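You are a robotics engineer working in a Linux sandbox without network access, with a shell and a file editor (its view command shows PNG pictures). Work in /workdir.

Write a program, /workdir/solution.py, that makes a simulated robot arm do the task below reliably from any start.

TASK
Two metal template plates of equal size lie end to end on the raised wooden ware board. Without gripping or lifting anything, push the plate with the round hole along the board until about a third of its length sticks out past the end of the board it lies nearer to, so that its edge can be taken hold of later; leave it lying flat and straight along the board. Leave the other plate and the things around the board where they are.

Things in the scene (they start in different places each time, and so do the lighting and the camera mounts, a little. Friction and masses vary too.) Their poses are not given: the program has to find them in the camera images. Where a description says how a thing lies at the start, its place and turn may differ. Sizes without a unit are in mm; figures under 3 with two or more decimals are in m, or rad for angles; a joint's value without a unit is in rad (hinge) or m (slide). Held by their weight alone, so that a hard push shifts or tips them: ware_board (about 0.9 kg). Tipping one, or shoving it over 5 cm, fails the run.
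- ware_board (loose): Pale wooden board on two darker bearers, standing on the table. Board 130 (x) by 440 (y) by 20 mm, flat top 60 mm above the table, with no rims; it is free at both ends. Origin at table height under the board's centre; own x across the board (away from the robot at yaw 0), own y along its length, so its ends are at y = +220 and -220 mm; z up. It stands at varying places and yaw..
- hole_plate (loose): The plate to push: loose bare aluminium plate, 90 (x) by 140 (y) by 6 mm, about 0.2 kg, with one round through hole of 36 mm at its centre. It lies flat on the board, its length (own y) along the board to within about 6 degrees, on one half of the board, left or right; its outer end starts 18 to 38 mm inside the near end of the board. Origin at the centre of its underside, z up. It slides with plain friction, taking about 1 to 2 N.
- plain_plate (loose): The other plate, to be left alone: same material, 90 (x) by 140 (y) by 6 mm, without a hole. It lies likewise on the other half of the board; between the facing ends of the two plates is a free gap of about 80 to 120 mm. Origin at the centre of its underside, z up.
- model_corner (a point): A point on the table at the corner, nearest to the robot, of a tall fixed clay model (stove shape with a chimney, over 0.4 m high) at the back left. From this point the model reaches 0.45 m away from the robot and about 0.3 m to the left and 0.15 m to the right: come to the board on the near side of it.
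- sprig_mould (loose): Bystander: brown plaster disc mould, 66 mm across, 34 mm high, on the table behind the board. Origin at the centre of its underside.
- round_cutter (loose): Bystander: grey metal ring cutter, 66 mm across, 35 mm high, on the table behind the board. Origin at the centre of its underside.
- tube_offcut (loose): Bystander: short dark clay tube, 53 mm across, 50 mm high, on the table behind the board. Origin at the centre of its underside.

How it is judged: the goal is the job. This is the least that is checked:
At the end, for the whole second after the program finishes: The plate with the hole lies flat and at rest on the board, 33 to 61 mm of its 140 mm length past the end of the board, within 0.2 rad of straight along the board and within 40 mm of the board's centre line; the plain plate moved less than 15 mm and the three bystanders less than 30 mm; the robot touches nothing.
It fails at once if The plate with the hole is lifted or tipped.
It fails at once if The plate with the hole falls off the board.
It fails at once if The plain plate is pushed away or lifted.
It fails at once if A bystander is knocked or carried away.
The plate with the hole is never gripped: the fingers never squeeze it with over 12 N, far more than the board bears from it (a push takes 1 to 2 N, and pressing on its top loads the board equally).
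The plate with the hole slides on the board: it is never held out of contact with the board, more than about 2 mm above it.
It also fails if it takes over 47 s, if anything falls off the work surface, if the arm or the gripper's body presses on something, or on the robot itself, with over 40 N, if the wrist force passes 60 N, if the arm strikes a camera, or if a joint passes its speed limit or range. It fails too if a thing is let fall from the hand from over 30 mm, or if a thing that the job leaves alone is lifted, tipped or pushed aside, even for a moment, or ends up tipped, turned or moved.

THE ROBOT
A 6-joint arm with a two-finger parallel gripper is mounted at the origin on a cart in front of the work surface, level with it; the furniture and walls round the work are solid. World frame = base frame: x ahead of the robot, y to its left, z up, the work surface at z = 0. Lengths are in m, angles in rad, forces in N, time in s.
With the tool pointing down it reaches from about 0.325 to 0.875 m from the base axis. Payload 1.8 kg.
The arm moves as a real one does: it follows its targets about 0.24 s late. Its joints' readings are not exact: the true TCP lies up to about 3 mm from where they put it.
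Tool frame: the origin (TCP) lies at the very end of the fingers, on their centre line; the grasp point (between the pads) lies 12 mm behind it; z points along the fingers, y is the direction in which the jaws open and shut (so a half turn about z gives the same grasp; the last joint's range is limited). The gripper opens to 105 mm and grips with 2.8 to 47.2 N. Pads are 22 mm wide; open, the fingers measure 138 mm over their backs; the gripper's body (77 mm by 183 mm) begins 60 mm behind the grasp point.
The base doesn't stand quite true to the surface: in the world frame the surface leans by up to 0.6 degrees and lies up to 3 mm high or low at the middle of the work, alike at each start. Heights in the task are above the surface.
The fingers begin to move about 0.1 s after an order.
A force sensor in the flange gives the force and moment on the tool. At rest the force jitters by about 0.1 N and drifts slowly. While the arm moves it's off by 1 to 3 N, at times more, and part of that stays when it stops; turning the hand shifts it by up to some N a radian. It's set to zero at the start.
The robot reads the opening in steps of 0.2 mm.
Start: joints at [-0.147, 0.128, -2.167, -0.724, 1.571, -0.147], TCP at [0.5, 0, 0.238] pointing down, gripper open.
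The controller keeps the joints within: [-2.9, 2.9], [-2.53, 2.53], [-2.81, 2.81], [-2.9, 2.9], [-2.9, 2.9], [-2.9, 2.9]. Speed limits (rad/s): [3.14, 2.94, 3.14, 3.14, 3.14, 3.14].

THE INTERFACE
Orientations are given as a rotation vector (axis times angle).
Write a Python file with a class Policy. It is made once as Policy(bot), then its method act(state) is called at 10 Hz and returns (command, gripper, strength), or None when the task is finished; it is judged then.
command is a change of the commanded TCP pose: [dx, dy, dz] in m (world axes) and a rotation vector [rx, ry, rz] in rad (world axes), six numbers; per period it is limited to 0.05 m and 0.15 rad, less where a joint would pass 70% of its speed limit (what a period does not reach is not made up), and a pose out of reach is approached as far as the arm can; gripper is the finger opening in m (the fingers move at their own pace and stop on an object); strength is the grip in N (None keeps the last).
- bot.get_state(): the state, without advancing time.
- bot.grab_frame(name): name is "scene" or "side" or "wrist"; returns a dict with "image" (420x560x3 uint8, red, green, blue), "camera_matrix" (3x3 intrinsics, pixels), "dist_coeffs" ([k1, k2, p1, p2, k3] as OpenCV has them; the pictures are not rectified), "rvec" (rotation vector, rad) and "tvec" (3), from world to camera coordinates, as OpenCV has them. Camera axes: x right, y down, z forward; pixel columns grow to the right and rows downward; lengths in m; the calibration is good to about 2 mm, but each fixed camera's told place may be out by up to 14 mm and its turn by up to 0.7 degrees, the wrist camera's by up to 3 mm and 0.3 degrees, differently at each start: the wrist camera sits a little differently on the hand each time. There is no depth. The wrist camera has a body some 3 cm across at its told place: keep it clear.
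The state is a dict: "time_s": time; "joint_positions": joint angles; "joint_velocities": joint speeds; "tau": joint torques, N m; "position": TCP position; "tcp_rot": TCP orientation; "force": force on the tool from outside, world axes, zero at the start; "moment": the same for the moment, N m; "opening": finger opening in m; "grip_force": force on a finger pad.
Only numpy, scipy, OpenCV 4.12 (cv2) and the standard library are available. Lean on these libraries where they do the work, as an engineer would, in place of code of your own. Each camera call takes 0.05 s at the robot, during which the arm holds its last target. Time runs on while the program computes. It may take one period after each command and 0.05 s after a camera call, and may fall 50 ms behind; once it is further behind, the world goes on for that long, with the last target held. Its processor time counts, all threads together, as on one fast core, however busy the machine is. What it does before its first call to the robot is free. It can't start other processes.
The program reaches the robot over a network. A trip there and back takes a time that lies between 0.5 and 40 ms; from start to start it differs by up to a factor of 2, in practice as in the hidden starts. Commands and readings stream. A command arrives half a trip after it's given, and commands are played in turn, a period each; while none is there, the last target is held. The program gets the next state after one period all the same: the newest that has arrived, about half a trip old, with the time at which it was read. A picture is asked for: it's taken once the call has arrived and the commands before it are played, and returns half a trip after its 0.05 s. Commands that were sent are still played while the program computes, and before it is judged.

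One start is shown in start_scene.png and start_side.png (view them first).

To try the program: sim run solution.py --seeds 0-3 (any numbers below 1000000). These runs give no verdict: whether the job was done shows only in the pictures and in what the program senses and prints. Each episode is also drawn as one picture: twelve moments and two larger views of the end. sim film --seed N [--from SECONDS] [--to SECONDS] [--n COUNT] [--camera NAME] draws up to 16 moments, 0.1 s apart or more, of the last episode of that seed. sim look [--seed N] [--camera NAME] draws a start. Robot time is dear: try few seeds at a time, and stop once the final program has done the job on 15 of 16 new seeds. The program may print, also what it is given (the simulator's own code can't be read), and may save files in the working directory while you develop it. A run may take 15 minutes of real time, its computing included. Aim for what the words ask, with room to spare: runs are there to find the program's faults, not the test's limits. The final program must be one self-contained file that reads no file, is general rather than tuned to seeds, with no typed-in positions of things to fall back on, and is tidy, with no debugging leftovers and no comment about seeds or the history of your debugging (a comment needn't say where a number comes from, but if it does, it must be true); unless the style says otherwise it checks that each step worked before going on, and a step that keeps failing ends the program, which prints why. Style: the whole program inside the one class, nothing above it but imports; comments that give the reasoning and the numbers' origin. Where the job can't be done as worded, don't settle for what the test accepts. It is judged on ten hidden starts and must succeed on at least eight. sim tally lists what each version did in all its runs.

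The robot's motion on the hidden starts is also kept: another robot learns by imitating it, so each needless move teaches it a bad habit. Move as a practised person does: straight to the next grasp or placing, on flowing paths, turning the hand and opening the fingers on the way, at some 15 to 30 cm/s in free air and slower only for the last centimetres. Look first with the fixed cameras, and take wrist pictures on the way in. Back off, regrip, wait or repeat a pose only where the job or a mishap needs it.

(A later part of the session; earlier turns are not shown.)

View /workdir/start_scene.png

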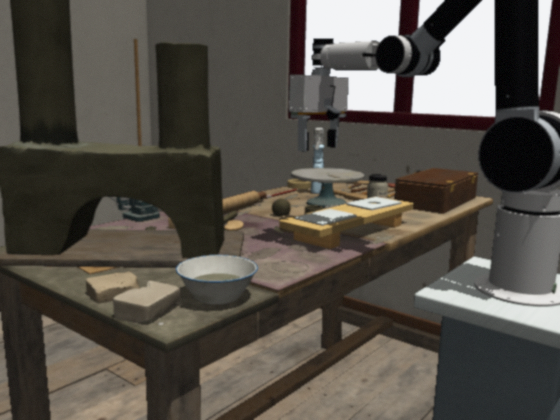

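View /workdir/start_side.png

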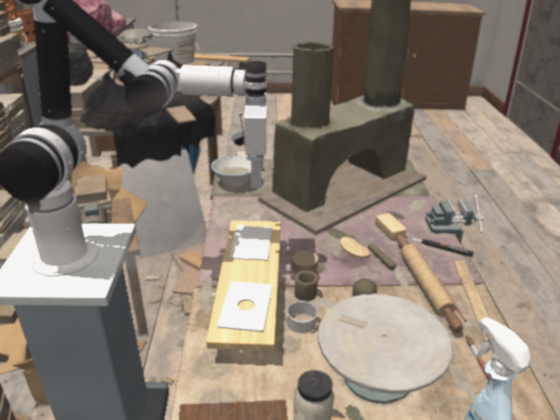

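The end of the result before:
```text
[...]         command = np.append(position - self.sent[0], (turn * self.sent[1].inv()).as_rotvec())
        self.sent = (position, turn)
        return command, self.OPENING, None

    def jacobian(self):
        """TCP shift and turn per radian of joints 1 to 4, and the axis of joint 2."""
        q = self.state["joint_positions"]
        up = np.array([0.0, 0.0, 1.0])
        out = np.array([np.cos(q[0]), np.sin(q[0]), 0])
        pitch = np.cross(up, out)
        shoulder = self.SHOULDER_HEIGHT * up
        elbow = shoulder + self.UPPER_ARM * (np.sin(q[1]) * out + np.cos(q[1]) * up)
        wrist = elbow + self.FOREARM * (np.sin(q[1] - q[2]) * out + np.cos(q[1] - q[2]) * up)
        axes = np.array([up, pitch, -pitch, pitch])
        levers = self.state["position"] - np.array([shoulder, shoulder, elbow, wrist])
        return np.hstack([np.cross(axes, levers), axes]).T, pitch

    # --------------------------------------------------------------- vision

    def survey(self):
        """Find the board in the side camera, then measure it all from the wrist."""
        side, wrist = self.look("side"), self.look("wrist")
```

```bash
cd /workdir; sim run solution.py --seeds 5000-5007 | tee /tmp/f1 | grep -v "printed\|drawn"
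```

```text
seed 5000: ran (7.11 s, 0.06 s of it while the program computed)
  peaks (forces smoothed over 0.04 s; joint_speed as a share of its limit): {'wrist_N': 12.92, 'joint_speed': 0.44}
    Done: overhang 47.1 mm, 14.3 mm off the centre line, 0.003 rad from straight.
seed 5001: ran (7.28 s, 0.07 s of it while the program computed)
  peaks (forces smoothed over 0.04 s; joint_speed as a share of its limit): {'wrist_N': 13.0, 'joint_speed': 0.4}
    Done: overhang 47.7 mm, 7.1 mm off the centre line, 0.002 rad from straight.
seed 5002: ran (7.07 s, 0.08 s of it while the program computed)
  peaks (forces smoothed over 0.04 s; joint_speed as a share of its limit): {'wrist_N': 10.18, 'joint_speed': 0.44}
    Done: overhang 44.0 mm, 8.2 mm off the centre line, 0.000 rad from straight.
seed 5003: ran (7.37 s, 0.06 s of it while the program computed)
  peaks (forces smoothed over 0.04 s; joint_speed as a share of its limit): {'wrist_N': 13.09, 'joint_speed': 0.38}
    Done: overhang 45.1 mm, 3.7 mm off the centre line, 0.004 rad from straight.
seed 5004: ran (7.35 s, 0.07 s of it while the program computed)
  peaks (forces smoothed over 0.04 s; joint_speed as a share of its limit): {'wrist_N': 9.8, 'joint_speed': 0.38}
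    Done: overhang 48.1 mm, 9.6 mm off the centre line, 0.002 rad from straight.
seed 5005: ran (7.5 s, 0.07 s of it while the program computed)
  peaks (forces smoothed over 0.04 s; joint_speed as a share of its limit): {'wrist_N': 12.29, 'joint_speed': 0.38}
    Done: overhang 47.0 mm, 4.2 mm off the centre line, 0.002 rad from straight.
seed 5006: ran (7.16 s, 0.07 s of it while the program computed)
  peaks (forces smoothed over 0.04 s; joint_speed as a share of its limit): {'wrist_N': 11.05, 'joint_speed': 0.36}
    Done: overhang 45.4 mm, 1.0 mm off the centre line, 0.001 rad from straight.
seed 5007: ran (7.51 s, 0.07 s of it while the program computed)
  peaks (forces smoothed over 0.04 s; joint_speed as a share of its limit): {'wrist_N': 12.93, 'joint_speed': 0.51}
    Done: overhang 48.9 mm, 5.9 mm off the centre line, 0.002 rad from straight.
8 run
```

```bash
cd /workdir; sim run solution.py --seeds 5008-5015 | tee /tmp/f2 | grep -v "printed\|drawn"; python3 - <<'E'
import cv2,numpy as np,re
for k in (1,2):
    fs=re.findall(r'picture: (\S+)',open(f'/tmp/f{k}').read())
    im=[cv2.resize(cv2.imread(f)[675:],None,fx=.8,fy=.8,interpolation=cv2.INTER_AREA) for f in fs]
    cv2.imwrite(f'/tmp/e{k}.png',np.vstack([np.hstack(im[i:i+2]) for i in range(0,8,2)]))
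E
```

View /tmp/e1.png

View /tmp/e2.png

```text
seed 5008: ran (7.43 s, 0.05 s of it while the program computed)
  peaks (forces smoothed over 0.04 s; joint_speed as a share of its limit): {'wrist_N': 10.5, 'joint_speed': 0.5}
    Done: overhang 46.1 mm, 15.7 mm off the centre line, 0.001 rad from straight.
seed 5009: ran (7.37 s, 0.07 s of it while the program computed)
  peaks (forces smoothed over 0.04 s; joint_speed as a share of its limit): {'wrist_N': 14.54, 'joint_speed': 0.48}
    Done: overhang 44.5 mm, 1.3 mm off the centre line, 0.001 rad from straight.
seed 5010: ran (7.49 s, 0.07 s of it while the program computed)
  peaks (forces smoothed over 0.04 s; joint_speed as a share of its limit): {'wrist_N': 10.44, 'joint_speed': 0.5}
    Done: overhang 47.3 mm, 6.3 mm off the centre line, 0.003 rad from straight.
seed 5011: ran (7.48 s, 0.05 s of it while the program computed)
  peaks (forces smoothed over 0.04 s; joint_speed as a share of its limit): {'wrist_N': 12.51, 'joint_speed': 0.34}
    Done: overhang 48.5 mm, 10.5 mm off the centre line, 0.004 rad from straight.
seed 5012: ran (6.87 s, 0.06 s of it while the program computed)
  peaks (forces smoothed over 0.04 s; joint_speed as a share of its limit): {'wrist_N': 11.9, 'joint_speed': 0.36}
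    Done: overhang 45.3 mm, 4.8 mm off the centre line, 0.001 rad from straight.
seed 5013: ran (7.66 s, 0.07 s of it while the program computed)
  peaks (forces smoothed over 0.04 s; joint_speed as a share of its limit): {'wrist_N': 12.12, 'joint_speed': 0.46}
    Done: overhang 45.3 mm, 0.4 mm off the centre line, 0.001 rad from straight.
seed 5014: ran (7.51 s, 0.07 s of it while the program computed)
  peaks (forces smoothed over 0.04 s; joint_speed as a share of its limit): {'wrist_N': 11.72, 'joint_speed': 0.49}
    Done: overhang 44.8 mm, 2.5 mm off the centre line, 0.009 rad from straight.
seed 5015: ran (7.68 s, 0.07 s of it while the program computed)
  peaks (forces smoothed over 0.04 s; joint_speed as a share of its limit): {'wrist_N': 9.82, 'joint_speed': 0.27}
    Done: overhang 47.3 mm, 2.7 mm off the centre line, 0.001 rad from straight.
8 run
```

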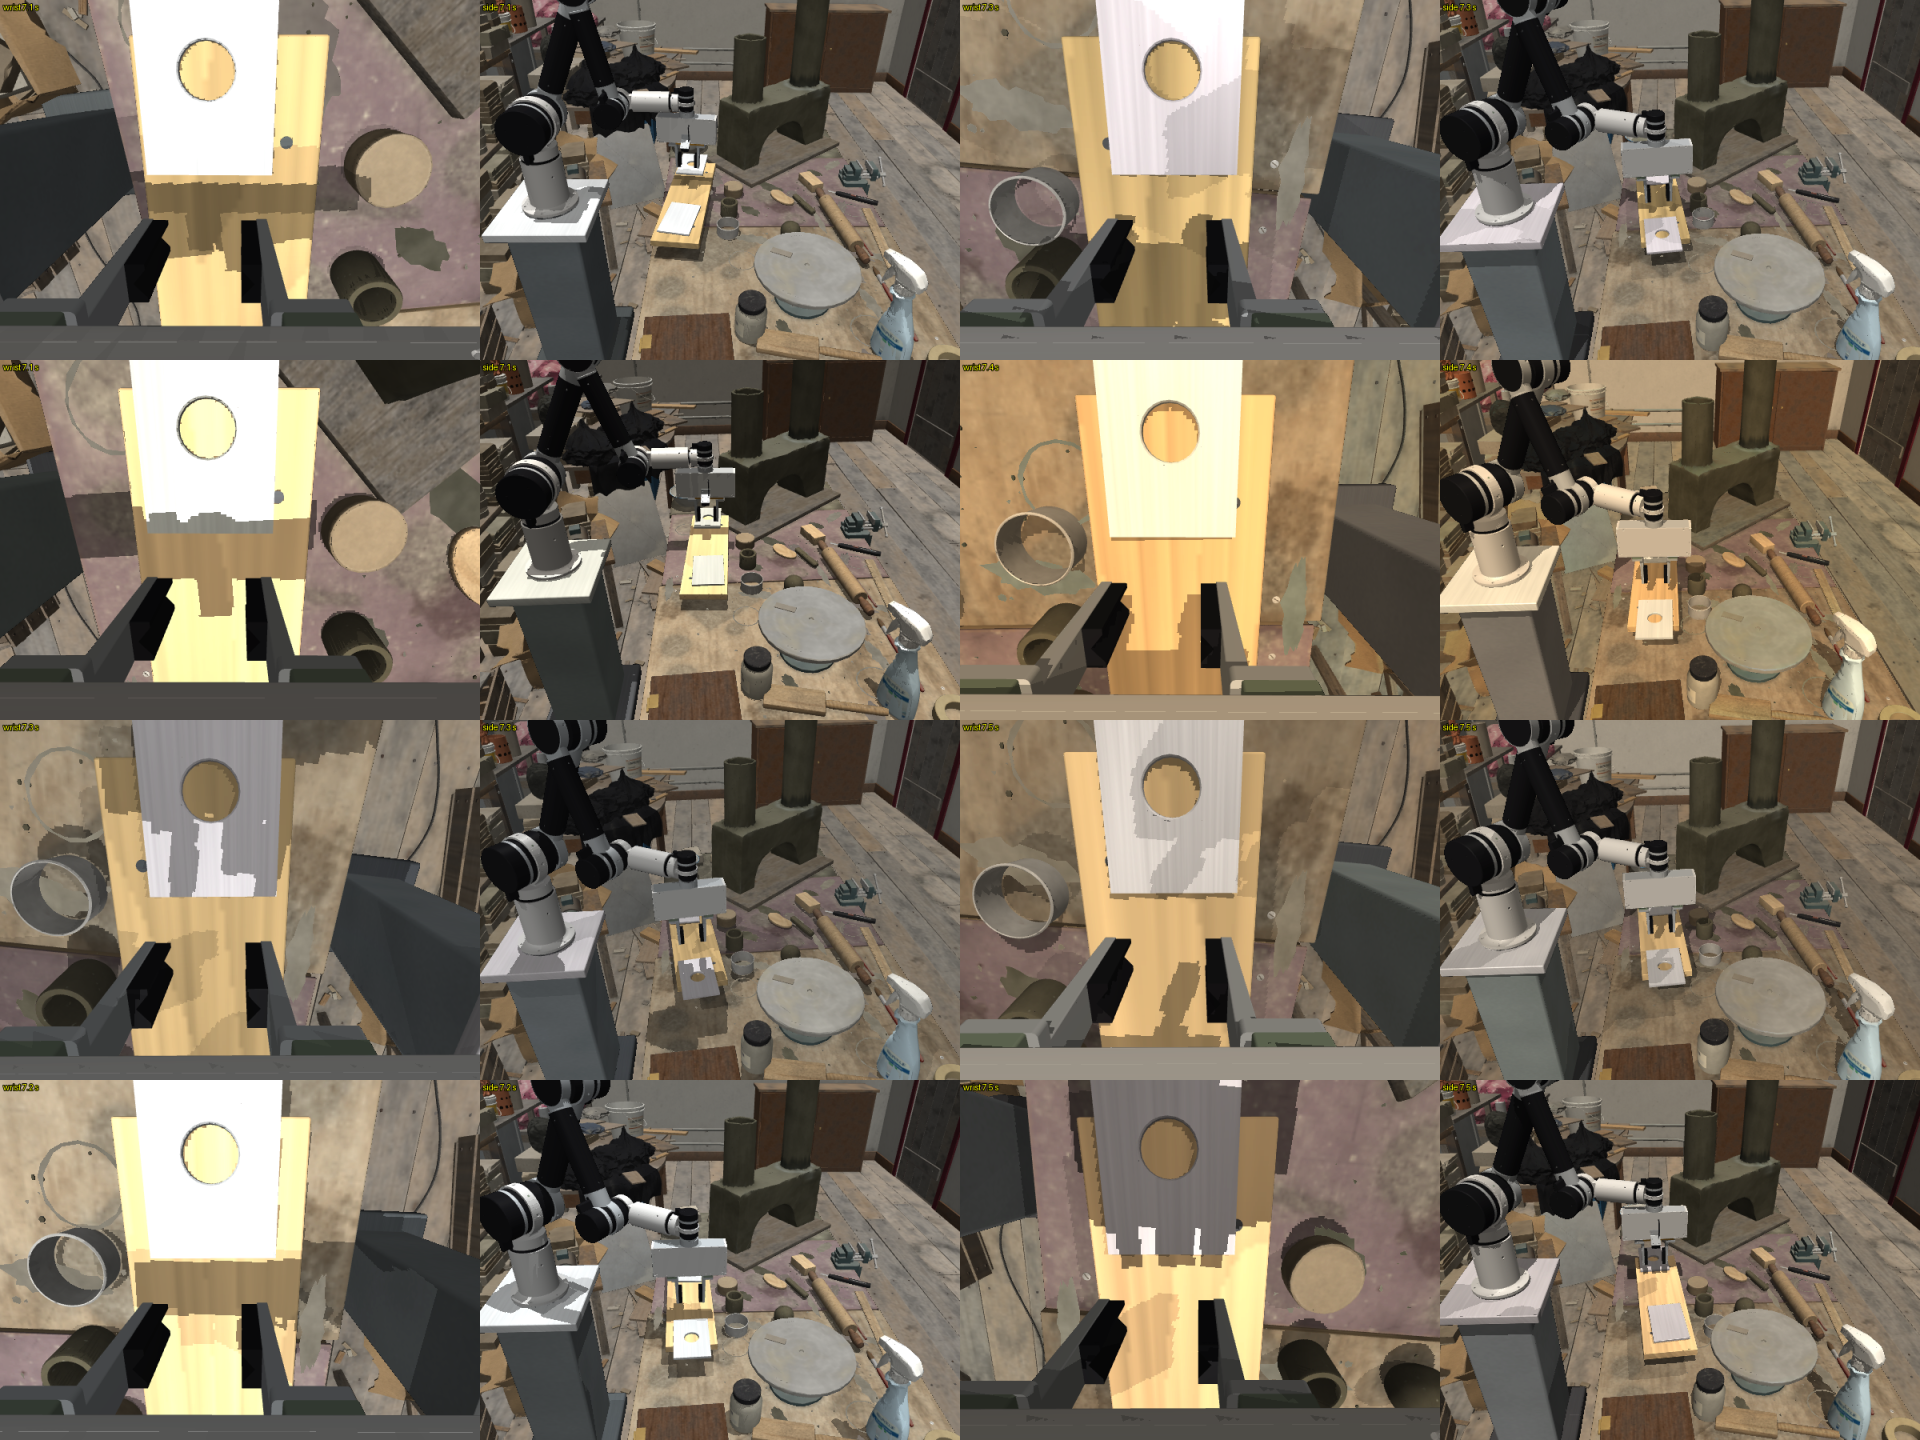

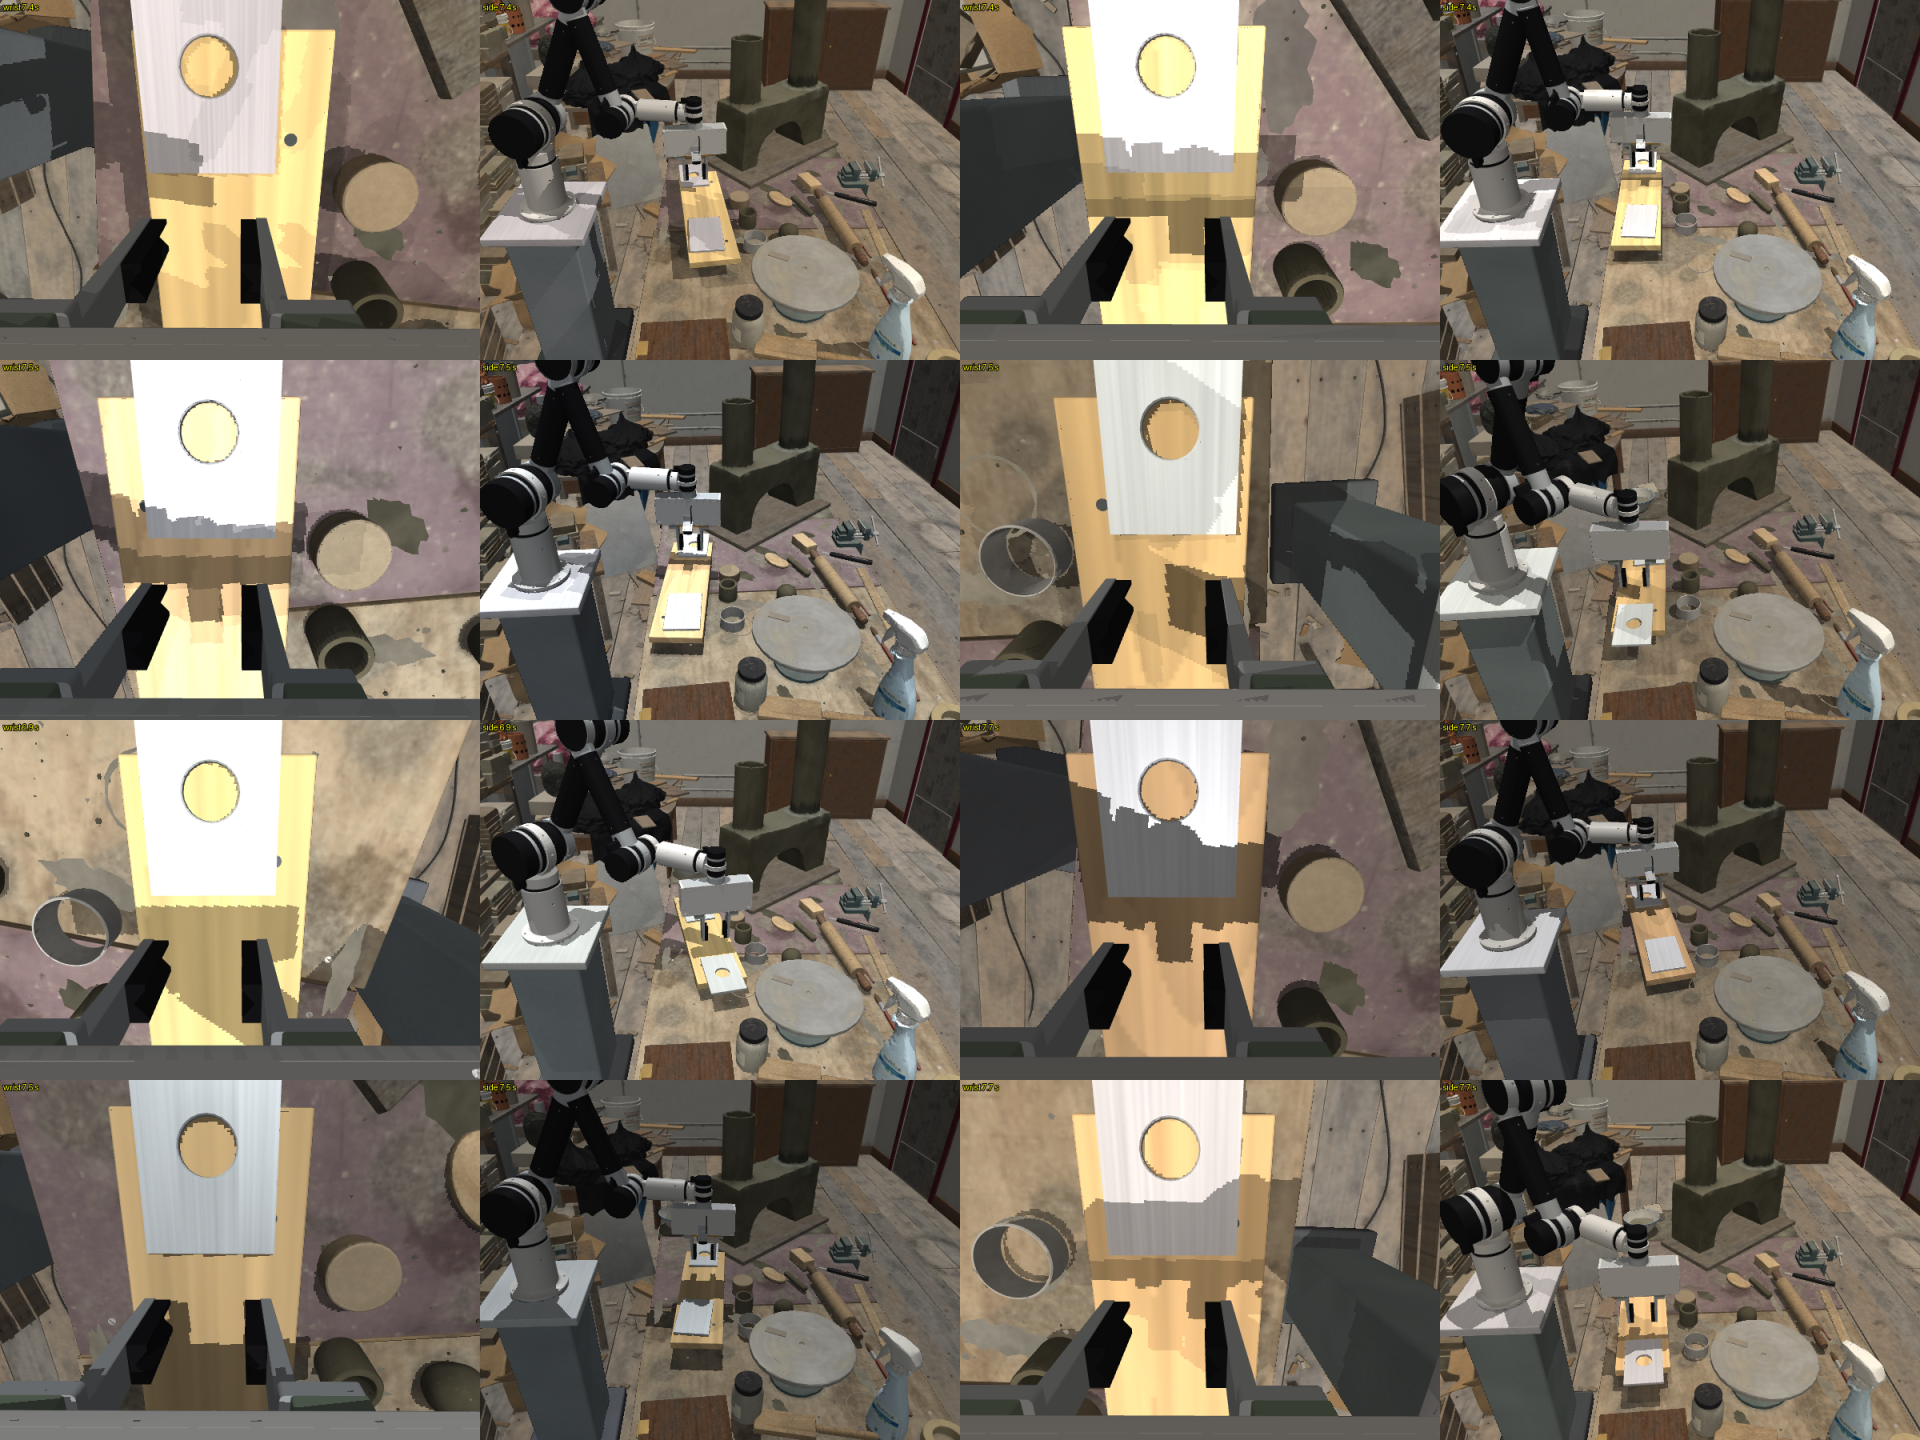

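```bash
cd /workdir; sim film --seed 5013 --camera side --n 12 | tee /tmp/f3; cp $(grep -o '/workdir/pics/[^ ]*' /tmp/f3) /tmp/last.png; sim tally; rm -rf __pycache__
```

View /tmp/last.png

```text
picture: /workdir/pics/part_0_5013.png
version 1, dev/probe.py: 4 runs, on seeds 6-9; peak wrist force 0 N, highest fall 0 mm, largest shift of a thing to be left alone 0 mm
version 2, dev/logged.py: 2 runs, on seeds 2,14; peak wrist force 18 N, highest fall 0 mm, largest shift of a thing to be left alone 1 mm
version 3, dev/logged.py: 8 runs, on seeds 2-5,7-9,11; peak wrist force 23 N, highest fall 0 mm, largest shift of a thing to be left alone 1 mm
version 4, dev/logged.py: 4 runs, on seeds 109,115,126,139; peak wrist force 14 N, highest fall 0 mm, largest shift of a thing to be left alone 1 mm
version 5, dev/fault.py: 1 runs, on seeds 0; peak wrist force 14 N, highest fall 0 mm, largest shift of a thing to be left alone 1 mm
version 6, solution.py as it stands: 16 runs, on seeds 5000-5015; peak wrist force 14 N, highest fall 0 mm, largest shift of a thing to be left alone 1 mm
```

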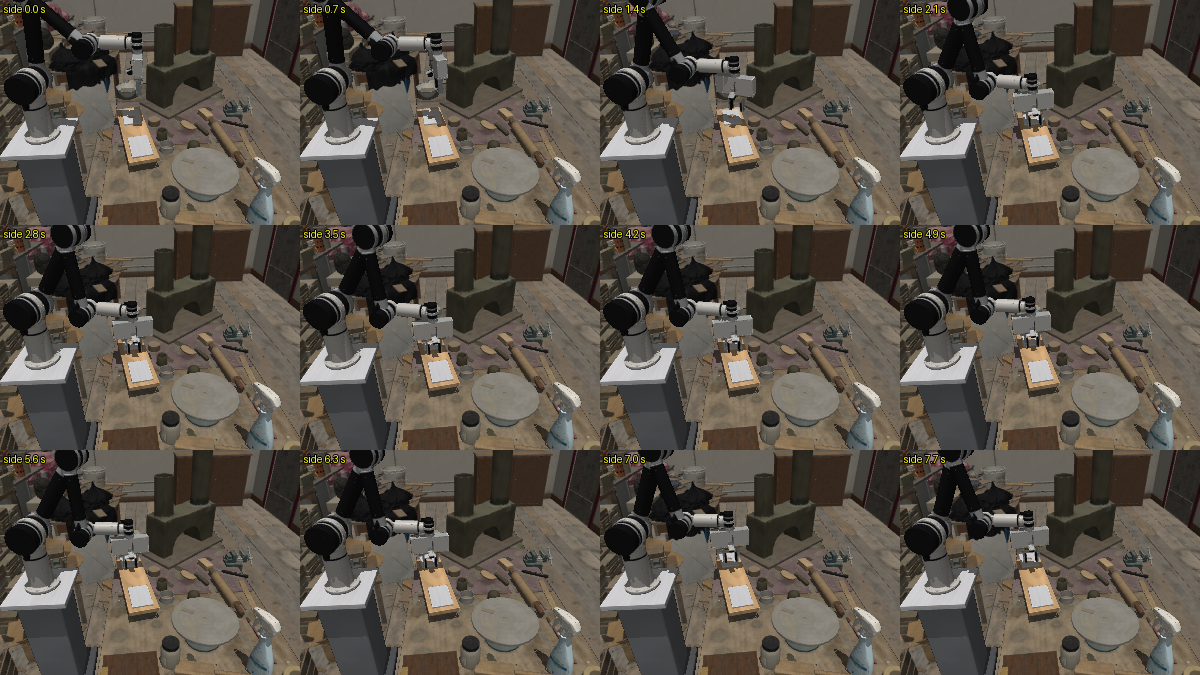

